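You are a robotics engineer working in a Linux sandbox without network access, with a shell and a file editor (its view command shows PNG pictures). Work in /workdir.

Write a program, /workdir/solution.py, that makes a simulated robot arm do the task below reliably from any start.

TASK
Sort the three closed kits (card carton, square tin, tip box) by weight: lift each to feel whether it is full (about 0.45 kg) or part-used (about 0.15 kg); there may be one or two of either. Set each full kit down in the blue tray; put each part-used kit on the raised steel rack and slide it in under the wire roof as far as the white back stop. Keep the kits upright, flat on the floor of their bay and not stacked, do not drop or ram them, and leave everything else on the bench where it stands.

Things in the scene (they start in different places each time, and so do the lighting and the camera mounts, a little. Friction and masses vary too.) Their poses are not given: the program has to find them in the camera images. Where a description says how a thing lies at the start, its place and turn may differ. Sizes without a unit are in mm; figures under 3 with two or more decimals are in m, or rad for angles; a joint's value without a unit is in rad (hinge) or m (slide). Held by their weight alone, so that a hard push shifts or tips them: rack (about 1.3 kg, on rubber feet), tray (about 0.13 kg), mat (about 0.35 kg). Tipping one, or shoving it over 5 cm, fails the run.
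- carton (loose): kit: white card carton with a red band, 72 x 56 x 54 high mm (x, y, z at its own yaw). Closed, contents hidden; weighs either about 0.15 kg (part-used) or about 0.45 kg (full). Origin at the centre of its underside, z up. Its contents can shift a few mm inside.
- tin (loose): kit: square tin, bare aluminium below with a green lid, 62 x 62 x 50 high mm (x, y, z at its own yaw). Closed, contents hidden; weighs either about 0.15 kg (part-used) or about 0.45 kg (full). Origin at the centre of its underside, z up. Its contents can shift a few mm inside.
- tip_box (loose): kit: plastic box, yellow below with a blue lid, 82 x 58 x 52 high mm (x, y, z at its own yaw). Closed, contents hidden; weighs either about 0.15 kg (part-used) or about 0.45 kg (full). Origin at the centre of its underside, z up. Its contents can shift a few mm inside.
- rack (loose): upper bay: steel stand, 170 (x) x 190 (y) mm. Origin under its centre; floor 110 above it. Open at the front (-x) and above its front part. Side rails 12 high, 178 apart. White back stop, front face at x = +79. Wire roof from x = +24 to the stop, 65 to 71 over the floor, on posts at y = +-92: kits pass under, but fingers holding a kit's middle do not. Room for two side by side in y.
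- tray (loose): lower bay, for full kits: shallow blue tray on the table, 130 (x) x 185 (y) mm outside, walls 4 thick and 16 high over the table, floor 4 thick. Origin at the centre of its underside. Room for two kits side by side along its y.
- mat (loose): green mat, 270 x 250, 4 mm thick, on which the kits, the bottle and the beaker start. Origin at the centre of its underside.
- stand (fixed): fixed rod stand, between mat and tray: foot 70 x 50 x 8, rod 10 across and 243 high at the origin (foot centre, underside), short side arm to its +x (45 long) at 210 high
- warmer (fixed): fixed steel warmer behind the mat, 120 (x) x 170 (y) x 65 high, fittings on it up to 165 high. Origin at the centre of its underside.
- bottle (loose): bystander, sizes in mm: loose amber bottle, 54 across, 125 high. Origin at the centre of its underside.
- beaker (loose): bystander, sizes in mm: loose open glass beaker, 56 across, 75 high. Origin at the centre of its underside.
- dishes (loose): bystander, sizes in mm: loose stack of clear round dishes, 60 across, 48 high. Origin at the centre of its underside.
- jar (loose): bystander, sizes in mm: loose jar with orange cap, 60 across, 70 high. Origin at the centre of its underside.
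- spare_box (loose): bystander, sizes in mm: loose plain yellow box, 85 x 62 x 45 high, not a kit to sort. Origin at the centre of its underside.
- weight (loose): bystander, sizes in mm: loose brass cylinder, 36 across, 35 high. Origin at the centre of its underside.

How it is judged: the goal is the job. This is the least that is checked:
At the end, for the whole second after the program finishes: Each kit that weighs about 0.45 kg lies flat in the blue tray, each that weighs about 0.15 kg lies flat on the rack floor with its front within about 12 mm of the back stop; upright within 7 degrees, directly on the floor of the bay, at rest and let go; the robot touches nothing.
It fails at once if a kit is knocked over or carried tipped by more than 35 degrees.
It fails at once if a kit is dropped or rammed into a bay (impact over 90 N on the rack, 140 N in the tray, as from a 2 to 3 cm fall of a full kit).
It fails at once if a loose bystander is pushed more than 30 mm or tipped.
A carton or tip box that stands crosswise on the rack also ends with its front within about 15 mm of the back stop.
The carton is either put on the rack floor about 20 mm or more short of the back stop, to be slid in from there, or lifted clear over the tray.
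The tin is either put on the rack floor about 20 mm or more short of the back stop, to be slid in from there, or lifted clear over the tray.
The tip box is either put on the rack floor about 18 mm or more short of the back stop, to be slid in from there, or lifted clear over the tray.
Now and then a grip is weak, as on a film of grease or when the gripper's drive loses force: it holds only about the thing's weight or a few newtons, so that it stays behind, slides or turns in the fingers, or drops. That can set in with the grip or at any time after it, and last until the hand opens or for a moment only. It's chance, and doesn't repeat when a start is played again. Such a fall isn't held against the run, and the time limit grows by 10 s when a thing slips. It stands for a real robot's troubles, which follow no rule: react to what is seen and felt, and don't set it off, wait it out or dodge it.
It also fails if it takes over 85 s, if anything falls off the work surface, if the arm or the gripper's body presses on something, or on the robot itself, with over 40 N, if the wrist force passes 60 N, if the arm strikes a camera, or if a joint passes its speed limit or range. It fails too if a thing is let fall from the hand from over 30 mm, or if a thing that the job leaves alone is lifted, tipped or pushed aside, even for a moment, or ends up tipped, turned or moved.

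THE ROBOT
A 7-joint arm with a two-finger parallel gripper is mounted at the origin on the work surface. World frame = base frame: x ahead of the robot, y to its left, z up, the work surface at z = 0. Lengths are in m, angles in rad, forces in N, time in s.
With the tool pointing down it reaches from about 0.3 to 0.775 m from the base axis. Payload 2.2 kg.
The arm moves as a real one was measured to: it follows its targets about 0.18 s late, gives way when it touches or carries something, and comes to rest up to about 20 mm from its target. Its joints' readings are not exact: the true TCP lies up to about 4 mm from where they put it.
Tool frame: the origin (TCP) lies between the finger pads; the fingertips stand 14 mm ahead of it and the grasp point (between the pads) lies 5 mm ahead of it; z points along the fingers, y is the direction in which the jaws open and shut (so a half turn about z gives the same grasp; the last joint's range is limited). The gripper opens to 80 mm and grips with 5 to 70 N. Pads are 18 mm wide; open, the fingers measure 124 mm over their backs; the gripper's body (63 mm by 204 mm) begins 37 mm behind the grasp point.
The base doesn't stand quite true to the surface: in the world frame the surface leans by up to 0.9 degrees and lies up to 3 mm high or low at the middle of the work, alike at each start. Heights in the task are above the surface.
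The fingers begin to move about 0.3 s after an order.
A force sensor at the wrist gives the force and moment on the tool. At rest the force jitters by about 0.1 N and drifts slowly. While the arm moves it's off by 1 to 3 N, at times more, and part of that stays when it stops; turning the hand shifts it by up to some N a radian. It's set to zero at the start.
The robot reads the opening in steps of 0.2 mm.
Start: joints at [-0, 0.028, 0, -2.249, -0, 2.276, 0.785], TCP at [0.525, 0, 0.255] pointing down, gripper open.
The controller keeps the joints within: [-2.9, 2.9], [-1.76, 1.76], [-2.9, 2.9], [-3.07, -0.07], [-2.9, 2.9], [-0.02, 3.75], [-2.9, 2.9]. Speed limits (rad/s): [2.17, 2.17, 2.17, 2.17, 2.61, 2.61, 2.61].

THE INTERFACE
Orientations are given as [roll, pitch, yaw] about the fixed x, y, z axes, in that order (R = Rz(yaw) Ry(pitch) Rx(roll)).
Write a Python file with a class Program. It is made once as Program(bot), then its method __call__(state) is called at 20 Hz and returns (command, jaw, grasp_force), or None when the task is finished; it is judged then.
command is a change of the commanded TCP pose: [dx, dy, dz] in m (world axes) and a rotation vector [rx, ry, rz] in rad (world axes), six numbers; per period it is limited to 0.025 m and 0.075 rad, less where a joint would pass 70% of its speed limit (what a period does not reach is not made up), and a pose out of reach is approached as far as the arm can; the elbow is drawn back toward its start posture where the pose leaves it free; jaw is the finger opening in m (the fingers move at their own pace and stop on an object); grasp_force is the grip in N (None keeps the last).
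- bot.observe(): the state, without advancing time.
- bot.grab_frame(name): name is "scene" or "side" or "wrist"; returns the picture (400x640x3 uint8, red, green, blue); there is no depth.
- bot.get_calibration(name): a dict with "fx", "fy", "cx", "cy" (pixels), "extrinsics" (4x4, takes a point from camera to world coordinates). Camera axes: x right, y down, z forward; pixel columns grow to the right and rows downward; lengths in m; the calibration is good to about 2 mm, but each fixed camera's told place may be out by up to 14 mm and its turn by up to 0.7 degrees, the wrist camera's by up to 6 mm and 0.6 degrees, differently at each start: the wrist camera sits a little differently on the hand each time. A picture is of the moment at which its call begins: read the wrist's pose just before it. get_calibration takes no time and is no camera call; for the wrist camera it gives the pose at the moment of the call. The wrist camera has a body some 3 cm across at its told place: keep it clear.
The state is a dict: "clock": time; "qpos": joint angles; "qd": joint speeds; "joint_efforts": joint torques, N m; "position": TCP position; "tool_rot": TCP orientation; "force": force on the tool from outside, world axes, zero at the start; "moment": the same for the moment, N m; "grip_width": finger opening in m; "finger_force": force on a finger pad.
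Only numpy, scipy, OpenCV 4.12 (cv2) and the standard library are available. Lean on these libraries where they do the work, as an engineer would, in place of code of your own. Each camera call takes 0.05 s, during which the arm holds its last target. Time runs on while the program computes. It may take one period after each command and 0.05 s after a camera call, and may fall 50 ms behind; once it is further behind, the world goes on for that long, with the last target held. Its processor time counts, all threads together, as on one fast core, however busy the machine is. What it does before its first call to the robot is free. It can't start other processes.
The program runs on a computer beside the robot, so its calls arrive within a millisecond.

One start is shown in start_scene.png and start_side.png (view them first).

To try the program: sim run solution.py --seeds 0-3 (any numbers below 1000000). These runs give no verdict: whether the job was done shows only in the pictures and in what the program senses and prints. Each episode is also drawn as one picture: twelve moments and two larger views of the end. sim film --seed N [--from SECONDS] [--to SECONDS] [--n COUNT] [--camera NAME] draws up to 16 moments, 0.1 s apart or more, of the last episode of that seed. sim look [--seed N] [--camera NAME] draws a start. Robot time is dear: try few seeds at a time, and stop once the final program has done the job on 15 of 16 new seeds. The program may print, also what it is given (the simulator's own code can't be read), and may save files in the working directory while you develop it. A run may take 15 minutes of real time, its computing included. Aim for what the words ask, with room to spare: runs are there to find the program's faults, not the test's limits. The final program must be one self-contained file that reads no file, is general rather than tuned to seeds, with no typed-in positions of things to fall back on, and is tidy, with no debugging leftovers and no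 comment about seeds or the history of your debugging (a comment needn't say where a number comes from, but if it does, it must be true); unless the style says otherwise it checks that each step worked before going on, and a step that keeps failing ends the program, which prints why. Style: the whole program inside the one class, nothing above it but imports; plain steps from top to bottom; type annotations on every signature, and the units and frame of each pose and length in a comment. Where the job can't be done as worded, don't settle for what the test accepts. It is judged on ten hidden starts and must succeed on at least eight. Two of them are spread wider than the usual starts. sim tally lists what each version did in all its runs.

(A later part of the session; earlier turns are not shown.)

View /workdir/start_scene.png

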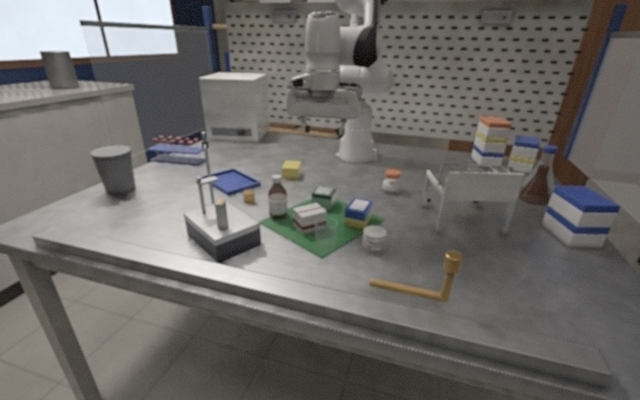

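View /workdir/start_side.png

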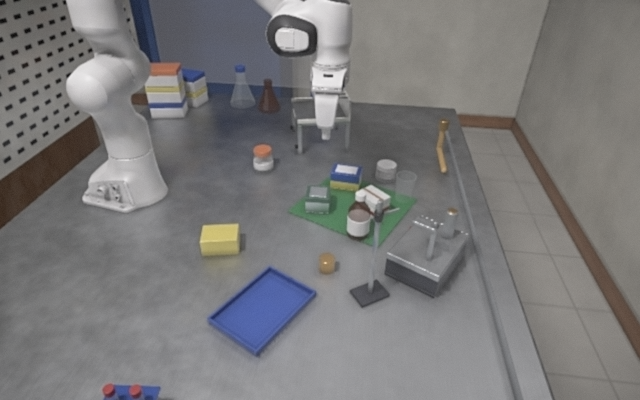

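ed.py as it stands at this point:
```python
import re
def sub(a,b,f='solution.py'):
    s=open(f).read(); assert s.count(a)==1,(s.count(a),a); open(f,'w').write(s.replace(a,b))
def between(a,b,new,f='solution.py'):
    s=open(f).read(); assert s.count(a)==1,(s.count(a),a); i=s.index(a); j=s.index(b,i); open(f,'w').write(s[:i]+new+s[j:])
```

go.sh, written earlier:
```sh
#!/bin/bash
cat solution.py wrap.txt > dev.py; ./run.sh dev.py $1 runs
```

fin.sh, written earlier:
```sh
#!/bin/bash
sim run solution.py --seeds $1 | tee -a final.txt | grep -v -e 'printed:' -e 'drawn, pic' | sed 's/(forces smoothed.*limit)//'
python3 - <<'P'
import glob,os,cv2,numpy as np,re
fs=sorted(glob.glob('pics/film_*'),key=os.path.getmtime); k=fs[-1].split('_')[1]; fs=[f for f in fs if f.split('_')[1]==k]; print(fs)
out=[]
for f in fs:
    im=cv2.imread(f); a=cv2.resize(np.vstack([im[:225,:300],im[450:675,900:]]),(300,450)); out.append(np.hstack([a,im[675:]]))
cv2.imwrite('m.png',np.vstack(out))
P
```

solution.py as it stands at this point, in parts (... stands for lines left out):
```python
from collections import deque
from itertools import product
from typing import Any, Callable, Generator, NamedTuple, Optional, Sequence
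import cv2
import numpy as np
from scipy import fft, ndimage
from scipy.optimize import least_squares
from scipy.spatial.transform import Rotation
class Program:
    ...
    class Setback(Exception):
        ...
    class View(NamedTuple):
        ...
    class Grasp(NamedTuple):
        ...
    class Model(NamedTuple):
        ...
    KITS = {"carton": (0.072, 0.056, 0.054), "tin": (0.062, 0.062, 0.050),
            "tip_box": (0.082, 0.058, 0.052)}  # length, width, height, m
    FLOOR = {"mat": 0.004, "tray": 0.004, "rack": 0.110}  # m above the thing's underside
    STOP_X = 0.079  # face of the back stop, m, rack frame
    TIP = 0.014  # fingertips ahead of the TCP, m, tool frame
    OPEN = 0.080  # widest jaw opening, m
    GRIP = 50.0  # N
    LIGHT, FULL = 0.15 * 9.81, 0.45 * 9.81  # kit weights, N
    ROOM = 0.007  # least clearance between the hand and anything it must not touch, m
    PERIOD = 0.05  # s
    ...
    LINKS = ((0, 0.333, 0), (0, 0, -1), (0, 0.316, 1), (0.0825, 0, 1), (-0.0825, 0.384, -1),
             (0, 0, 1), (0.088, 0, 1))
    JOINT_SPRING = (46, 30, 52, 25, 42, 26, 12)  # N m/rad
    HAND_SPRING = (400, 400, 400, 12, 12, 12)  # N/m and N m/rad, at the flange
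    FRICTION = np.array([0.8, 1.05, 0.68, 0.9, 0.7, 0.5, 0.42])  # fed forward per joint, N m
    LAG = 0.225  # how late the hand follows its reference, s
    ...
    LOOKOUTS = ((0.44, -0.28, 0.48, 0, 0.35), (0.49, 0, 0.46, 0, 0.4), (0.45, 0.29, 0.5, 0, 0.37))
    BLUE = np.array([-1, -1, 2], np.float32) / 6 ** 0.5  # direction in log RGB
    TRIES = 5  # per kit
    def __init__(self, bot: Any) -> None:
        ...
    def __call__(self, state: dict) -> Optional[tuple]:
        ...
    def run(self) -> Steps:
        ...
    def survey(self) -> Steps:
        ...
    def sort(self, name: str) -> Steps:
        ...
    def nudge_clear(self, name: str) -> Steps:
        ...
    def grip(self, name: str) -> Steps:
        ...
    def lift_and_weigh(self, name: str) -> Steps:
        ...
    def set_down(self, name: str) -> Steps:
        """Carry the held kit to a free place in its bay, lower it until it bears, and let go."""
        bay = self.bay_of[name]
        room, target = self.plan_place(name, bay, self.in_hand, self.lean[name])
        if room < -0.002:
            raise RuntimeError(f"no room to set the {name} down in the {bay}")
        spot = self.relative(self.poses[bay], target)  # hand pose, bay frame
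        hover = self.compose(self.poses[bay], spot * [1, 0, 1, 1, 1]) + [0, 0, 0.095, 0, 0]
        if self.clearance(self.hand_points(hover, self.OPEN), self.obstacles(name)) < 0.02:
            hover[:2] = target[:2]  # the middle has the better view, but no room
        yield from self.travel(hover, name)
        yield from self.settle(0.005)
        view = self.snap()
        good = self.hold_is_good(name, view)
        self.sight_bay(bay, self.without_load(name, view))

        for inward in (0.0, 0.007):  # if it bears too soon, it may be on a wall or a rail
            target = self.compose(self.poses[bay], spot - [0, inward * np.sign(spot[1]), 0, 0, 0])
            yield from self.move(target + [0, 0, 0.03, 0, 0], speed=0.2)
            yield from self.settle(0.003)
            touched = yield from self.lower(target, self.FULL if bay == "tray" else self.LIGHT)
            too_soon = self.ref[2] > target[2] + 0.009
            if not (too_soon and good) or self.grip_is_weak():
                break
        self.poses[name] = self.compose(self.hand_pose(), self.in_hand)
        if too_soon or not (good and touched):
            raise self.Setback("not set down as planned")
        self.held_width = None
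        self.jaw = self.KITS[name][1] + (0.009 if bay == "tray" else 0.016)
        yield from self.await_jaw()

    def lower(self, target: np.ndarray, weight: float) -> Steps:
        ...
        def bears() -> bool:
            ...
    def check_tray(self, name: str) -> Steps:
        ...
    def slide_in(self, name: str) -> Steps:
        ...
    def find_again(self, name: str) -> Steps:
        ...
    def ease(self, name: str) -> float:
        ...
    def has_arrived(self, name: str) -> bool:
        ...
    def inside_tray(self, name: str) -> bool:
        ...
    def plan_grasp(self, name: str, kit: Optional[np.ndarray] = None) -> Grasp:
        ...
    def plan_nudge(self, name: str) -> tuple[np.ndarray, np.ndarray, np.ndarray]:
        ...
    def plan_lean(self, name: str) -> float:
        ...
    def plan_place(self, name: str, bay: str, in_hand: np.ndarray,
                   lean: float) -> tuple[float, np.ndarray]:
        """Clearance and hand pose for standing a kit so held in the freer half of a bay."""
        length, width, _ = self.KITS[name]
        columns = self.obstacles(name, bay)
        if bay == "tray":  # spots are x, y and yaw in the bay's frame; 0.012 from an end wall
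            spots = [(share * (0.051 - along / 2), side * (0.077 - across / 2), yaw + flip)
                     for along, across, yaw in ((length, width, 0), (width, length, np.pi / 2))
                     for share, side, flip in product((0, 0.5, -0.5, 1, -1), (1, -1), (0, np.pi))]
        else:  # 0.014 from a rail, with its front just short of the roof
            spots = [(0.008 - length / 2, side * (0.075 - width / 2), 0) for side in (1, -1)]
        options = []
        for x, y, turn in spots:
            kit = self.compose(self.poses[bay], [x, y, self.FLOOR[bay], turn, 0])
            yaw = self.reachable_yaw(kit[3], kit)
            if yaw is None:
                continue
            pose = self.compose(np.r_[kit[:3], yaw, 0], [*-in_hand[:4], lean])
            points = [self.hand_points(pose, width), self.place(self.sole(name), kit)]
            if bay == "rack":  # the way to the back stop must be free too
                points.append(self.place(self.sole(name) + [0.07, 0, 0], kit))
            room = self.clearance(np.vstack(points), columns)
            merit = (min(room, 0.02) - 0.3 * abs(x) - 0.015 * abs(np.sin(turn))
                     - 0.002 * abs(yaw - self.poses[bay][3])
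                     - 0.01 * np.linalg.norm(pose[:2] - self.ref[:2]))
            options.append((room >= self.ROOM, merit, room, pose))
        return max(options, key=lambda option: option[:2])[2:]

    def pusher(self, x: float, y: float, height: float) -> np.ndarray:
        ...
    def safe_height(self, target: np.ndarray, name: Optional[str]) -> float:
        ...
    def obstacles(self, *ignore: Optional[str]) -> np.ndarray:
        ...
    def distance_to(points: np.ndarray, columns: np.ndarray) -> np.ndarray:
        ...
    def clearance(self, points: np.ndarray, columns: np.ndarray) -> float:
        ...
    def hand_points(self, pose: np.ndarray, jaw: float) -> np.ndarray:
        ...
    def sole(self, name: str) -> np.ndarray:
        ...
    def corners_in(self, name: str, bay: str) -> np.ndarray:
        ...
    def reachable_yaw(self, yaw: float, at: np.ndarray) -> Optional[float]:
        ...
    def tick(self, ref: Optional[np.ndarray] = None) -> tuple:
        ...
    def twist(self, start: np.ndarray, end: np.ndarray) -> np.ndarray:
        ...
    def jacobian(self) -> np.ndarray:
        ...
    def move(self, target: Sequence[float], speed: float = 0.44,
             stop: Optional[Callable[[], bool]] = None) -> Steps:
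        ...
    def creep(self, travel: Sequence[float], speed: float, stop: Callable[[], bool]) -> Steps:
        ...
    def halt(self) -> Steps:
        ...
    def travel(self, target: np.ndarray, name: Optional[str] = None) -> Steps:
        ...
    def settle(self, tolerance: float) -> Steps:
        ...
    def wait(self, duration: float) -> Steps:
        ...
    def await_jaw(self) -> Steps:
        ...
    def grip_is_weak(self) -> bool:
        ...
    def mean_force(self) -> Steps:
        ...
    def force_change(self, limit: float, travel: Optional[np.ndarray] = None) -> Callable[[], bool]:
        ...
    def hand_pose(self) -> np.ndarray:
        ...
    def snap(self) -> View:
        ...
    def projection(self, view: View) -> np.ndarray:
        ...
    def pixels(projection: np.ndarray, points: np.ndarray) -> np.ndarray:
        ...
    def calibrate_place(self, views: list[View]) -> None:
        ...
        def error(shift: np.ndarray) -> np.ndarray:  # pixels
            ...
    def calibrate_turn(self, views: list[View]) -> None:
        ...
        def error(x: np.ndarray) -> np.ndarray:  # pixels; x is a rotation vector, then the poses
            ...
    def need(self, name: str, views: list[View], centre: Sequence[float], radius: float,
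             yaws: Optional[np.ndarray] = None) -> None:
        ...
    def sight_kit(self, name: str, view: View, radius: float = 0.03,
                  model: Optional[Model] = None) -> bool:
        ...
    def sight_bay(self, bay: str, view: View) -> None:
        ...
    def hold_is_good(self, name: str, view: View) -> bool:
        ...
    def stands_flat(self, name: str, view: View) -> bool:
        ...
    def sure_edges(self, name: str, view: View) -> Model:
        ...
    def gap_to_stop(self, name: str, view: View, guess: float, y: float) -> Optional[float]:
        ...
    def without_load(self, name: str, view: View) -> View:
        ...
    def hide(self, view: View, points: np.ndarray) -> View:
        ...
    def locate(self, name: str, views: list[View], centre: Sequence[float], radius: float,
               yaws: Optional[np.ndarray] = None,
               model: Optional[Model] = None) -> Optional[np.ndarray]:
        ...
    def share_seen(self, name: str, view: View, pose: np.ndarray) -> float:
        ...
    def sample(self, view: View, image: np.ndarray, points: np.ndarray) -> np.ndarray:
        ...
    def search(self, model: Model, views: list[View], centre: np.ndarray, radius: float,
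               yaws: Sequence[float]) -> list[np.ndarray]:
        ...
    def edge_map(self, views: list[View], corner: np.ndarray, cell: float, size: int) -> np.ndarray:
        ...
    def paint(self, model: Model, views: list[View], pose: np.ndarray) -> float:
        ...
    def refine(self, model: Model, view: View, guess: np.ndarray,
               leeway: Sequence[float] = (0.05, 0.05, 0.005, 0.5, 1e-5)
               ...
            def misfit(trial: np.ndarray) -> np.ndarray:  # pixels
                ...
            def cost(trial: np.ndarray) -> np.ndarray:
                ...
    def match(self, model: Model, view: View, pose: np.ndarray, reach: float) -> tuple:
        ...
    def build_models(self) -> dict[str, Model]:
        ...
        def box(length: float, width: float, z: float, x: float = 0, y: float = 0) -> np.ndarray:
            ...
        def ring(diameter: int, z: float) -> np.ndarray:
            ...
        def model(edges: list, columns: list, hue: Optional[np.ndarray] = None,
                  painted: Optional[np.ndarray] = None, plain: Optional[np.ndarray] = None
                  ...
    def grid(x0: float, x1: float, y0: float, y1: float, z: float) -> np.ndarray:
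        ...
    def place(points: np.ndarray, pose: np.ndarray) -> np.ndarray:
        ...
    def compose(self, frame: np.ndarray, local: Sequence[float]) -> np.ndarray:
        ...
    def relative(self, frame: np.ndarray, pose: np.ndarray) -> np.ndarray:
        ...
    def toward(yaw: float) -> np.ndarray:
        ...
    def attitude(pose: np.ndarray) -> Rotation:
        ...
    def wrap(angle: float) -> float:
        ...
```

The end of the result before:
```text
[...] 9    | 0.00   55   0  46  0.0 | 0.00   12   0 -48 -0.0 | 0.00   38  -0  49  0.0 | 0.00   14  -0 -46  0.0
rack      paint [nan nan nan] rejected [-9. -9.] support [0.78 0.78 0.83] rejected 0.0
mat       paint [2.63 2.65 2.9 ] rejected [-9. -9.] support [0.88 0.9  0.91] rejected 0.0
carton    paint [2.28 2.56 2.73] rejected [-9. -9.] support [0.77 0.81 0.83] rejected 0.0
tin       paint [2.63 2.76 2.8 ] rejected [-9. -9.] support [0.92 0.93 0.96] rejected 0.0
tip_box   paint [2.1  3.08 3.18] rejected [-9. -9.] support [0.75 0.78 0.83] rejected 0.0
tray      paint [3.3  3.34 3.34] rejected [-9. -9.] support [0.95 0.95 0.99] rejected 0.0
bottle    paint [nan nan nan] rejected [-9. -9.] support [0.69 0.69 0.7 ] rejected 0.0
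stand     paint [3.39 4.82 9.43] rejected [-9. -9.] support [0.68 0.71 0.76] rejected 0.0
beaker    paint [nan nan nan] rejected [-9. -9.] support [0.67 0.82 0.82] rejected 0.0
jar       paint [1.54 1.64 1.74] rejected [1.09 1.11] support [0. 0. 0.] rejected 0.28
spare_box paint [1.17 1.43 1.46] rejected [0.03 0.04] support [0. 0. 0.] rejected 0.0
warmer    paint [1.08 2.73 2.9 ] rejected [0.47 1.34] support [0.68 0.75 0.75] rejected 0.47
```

```bash
cd /workdir && python3 - <<'E'
from ed import *
sub('''- 0.015 * abs(np.sin(turn))
                     - 0.002 * abs(yaw - self.poses[bay][3])''','''- 0.006 * abs(np.sin(turn))
                     - 0.006 * abs(yaw - self.poses[bay][3])''')
sub('''            yield from self.move(target + [0, 0, 0.03, 0, 0], speed=0.2)
''','''            yield from self.move(target + [0, 0, 0.075, 0, 0], speed=0.2)  # over the other kit
            yield from self.move(target + [0, 0, 0.03, 0, 0], speed=0.2)
''')
E
OMP_NUM_THREADS=1 python3 pm.py | grep "^\(7\|19\|22\|29\|31\) "; ./go.sh 29,31 | grep -v peaks; export OMP_NUM_THREADS=1; python3 lg.py 31 im | tail -3; cp m.png a.png;  python3 lg.py 29 im | tail -3; python3 -c "
import cv2,numpy as np
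cv2.imwrite('m.png',np.vstack([cv2.imread('m.png')[300:],cv2.imread('a.png')[-300:]]))"
```

View /workdir/m.png

```text
7    | 0.00   23  20 -46 -0.0 | 0.35   10   0  36  1.6 | 0.00   22  15 -49  0.0 | 0.35   21   0  46  1.6
19   | 0.00   74   0 -46  0.0 | 0.00   11 -10  48  0.0 | 0.00   77  -0 -49  0.0 | 0.00   14 -20  46 -0.0
22   | 0.00   21 -20 -46  0.0 | 0.35   10   0  36  1.6 | 0.00   20 -15 -49 -0.0 | 0.35   17   0  46  1.6
29   | 0.00   71  -0 -46 -0.0 | 0.35   11   0  48  0.0 | 0.00   73  -0 -49 -0.0 | 0.35   13 -20  46  0.0
31   | 0.00   58   0 -46 -0.0 | 0.00    9 -22  36  1.6 | 0.00   60   0 -49  0.0 | 0.00   12 -20  46  0.0
7    | 0.00   18  10 -46  0.0 | 0.35   10  -0  36  1.6 | 0.00   19   8 -49 -0.0 | 0.35   24  -0  46  1.6
seed 29: ran (74.6 s, 1.8 s of it while the program computed)
    tin: put back: poorly held, or its weight unclear
    tin: weighs 1.43 N
    tin: seen -0.000 m from the back stop
    tin: in the rack at 27.1 s
    carton: weighs 1.70 N
    carton: seen 0.001 m from the back stop
    carton: in the rack at 43.2 s
    tip_box: put back: poorly held, or its weight unclear
    tip_box: put back: poorly held, or its weight unclear
    tip_box: weighs 4.62 N
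    tip_box: in the tray at 73.2 s
seed 31: ran (57.03 s, 1.68 s of it while the program computed)
    tin: weighs 4.34 N
    tin: in the tray at 18.6 s
    carton: weighs 1.14 N
    carton: seen 0.002 m from the back stop
    carton: in the rack at 36.1 s
    tip_box: weighs 4.60 N
    tip_box: in the tray at 55.7 s
2 run
14 51.6 tray [ 477.5 -409.4   -1.5] (array([ 472.5, -409.8,   -3.0]), np.float64(-0.36)) 1.0
15 55.7 tray [ 472.5 -409.8   -3.0] (array([ 471.6, -410.7,   -2.2]), np.float64(-0.356)) 1.0
15 55.7 tip_box [ 485.4 -376.0    3.3] (array([ 481.0, -378.5,    3.2]), np.float64(1.212)) 0.97
20 69.1 tray [ 515.1 -353.6    1.4] (array([ 523.6, -350.4,   -1.2]), np.float64(-0.441)) 1.0
21 73.2 tray [ 523.6 -350.4   -1.2] (array([ 522.9, -351.0,   -1.4]), np.float64(-0.445)) 1.0
21 73.2 tip_box [ 504.0 -393.4    3.5] (array([ 504.0, -395.8,    4.1]), np.float64(-0.435)) 1.0
```

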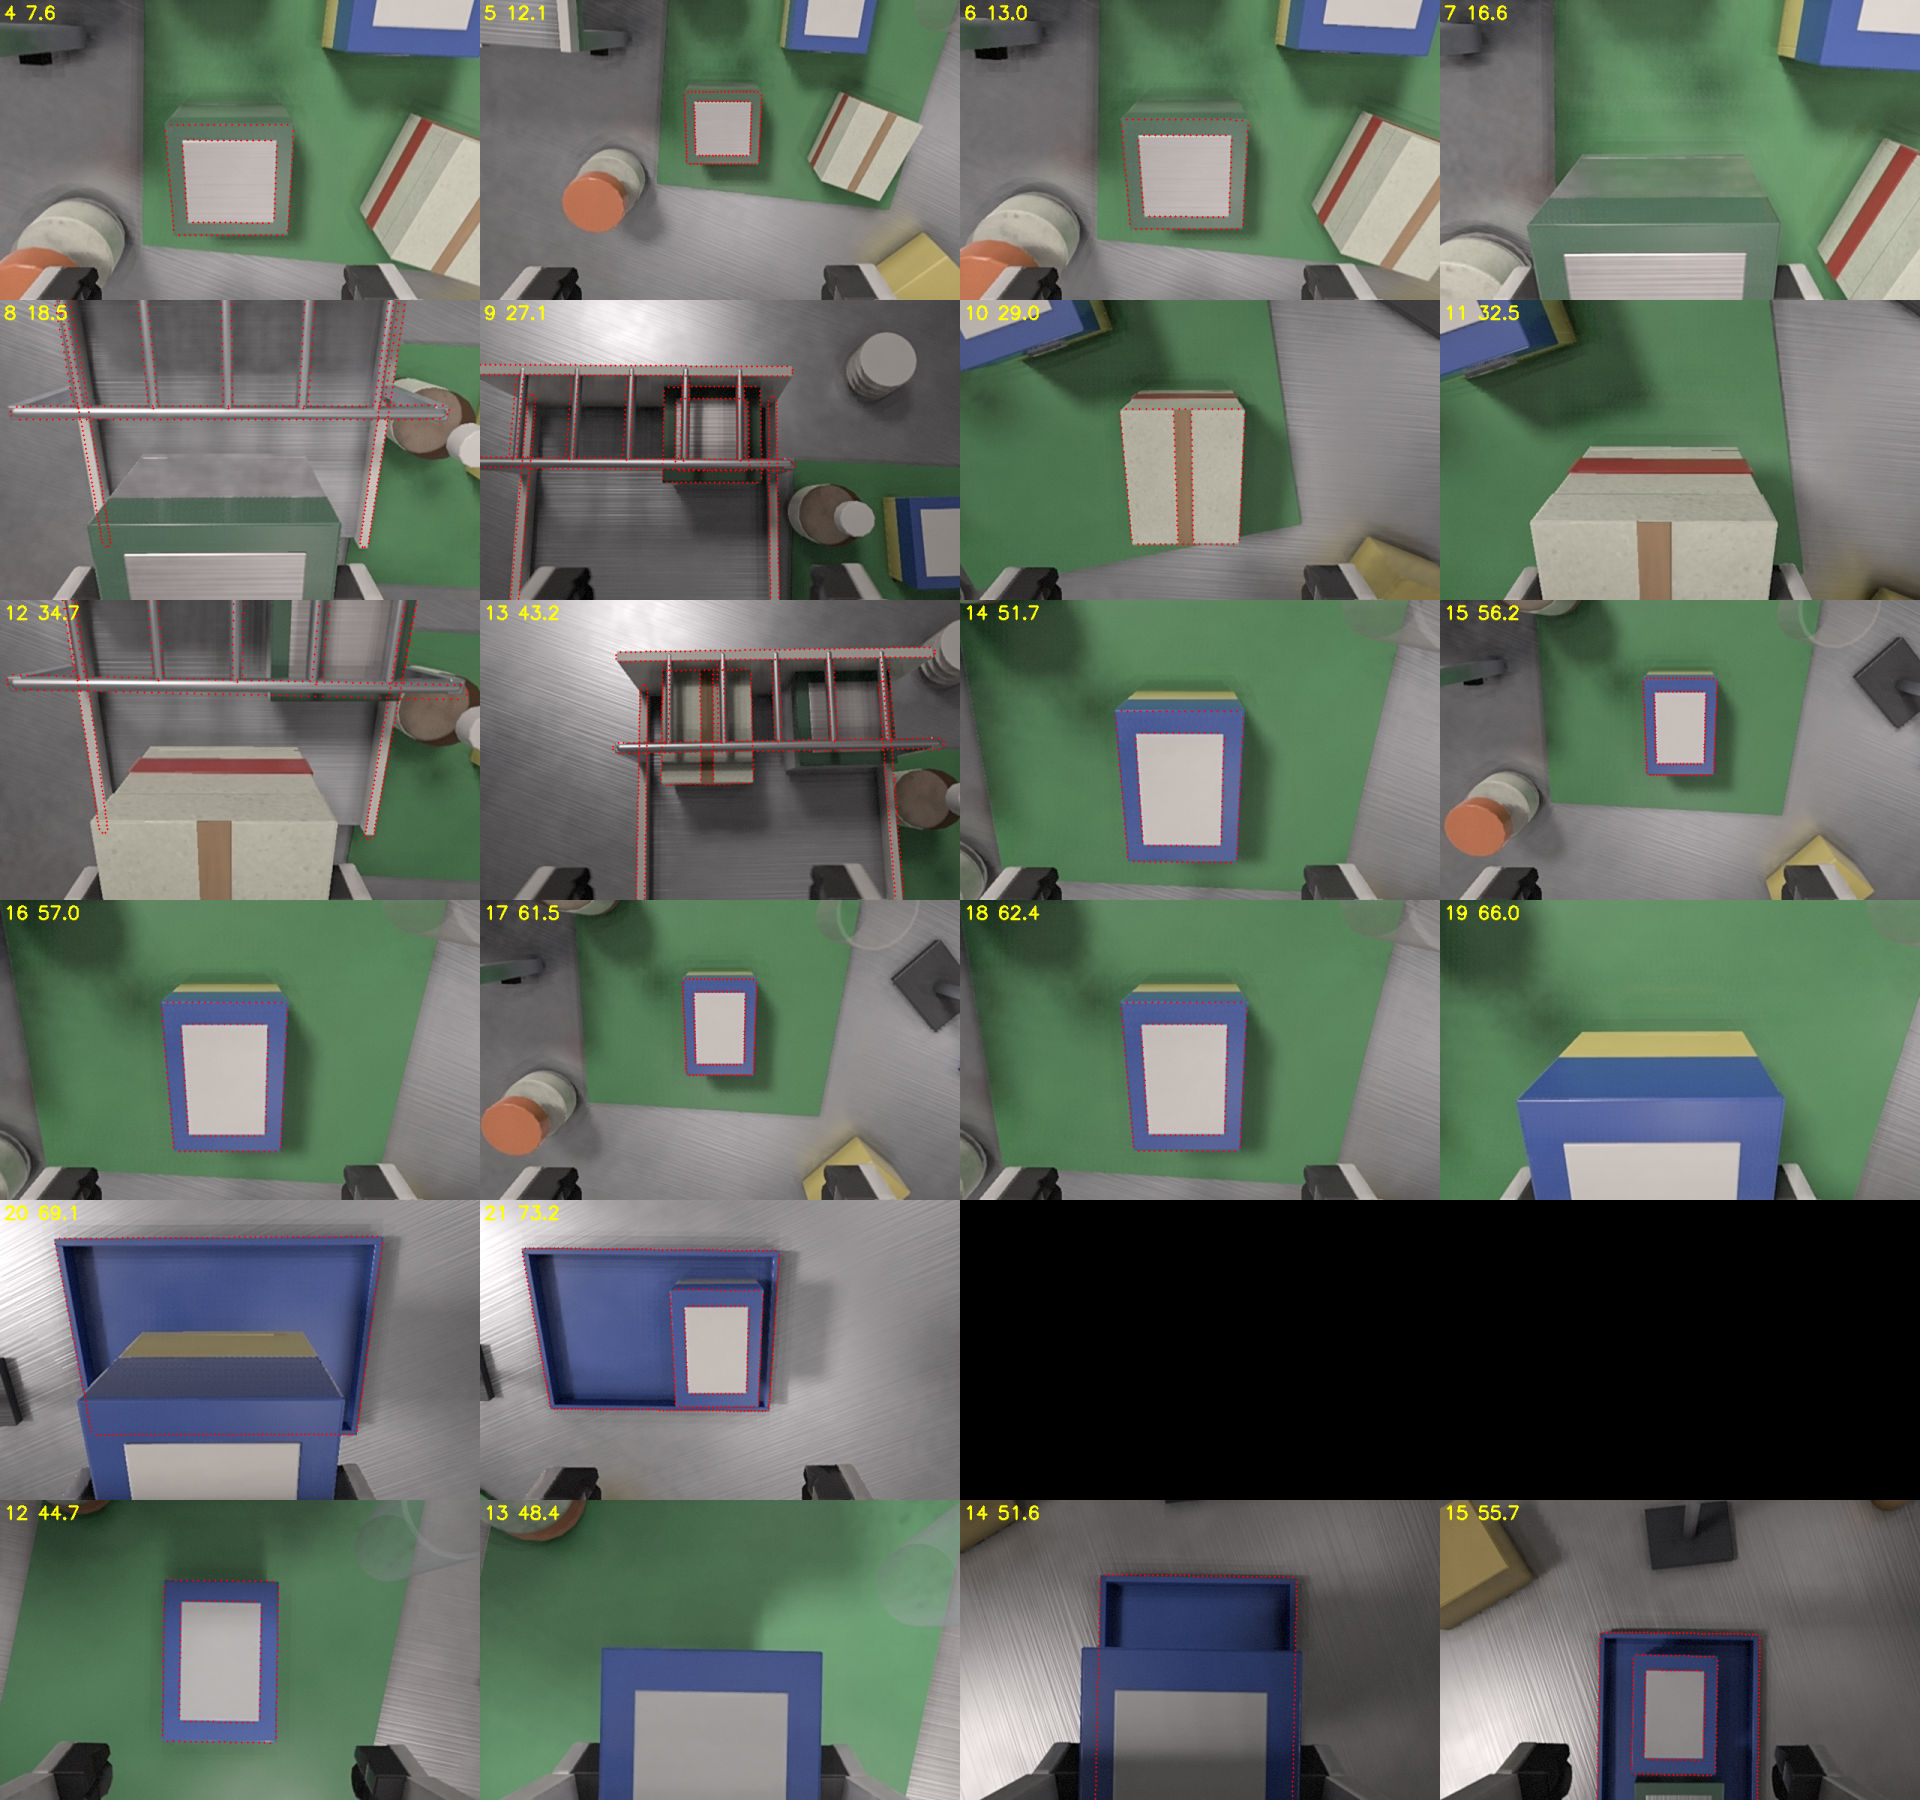

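```bash
cd /workdir && python3 - <<'E'
import pickle
log=pickle.load(open('runs/seed29.pkl','rb'))[1]
print([(round(st['clock'],2),round(st['finger_force'],1)) for st,ref,c,n in log if 'lift' in n and st['finger_force']<45][::3])
E
awk 'length>100{print FNR": "$0}' solution.py; rm -f final.txt; md5sum solution.py; ./fin.sh 33-36
```

View /workdir/m.png

```text
[(9.96, 21.1), (10.11, 4.8), (10.26, 4.8), (54.13, 2.9), (54.28, 2.8), (59.45, 5.0), (59.6, 1.9)]
7077e57e859b7c130c4508ebf112a6e3  solution.py
seed 33: ran (53.47 s, 1.72 s of it while the program computed)
  peaks : {'wrist_N': 6.56, 'joint_speed': 0.65}
    tin: weighs 1.58 N
    tin: seen 0.000 m from the back stop
    tin: in the rack at 21.6 s
    tip_box: weighs 4.23 N
    tip_box: in the tray at 33.4 s
    carton: weighs 3.92 N
    carton: in the tray at 52.1 s
seed 34: ran (52.33 s, 1.32 s of it while the program computed)
  peaks : {'wrist_N': 7.48, 'joint_speed': 0.65}
    carton: weighs 1.53 N
    carton: seen 0.001 m from the back stop
    carton: in the rack at 21.6 s
    tin: weighs 5.40 N
    tin: in the tray at 33.0 s
    tip_box: weighs 4.76 N
    tip_box: in the tray at 51.0 s
seed 35: ran (57.38 s, 2.27 s of it while the program computed)
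  peaks : {'wrist_N': 13.77, 'joint_speed': 0.59}
    tin: weighs 4.21 N
    tin: in the tray at 20.3 s
    tip_box: put back: poorly held, or its weight unclear
    tip_box: weighs 1.78 N
    tip_box: seen 0.000 m from the back stop
    tip_box: in the rack at 42.2 s
    carton: weighs 4.53 N
    carton: in the tray at 56.0 s
seed 36: ran (59.19 s, 1.74 s of it while the program computed)
  peaks : {'wrist_N': 12.4, 'joint_speed': 0.64}
    tin: weighs 3.84 N
    tin: in the tray at 17.7 s
    carton: put back: poorly held, or its weight unclear
    carton: weighs 4.16 N
    carton: in the tray at 34.1 s
    tip_box: weighs 1.29 N
    tip_box: seen -0.000 m from the back stop
    tip_box: in the rack at 57.8 s
4 run
['pics/film_57_33.png', 'pics/film_57_34.png', 'pics/film_57_35.png', 'pics/film_57_36.png']
```

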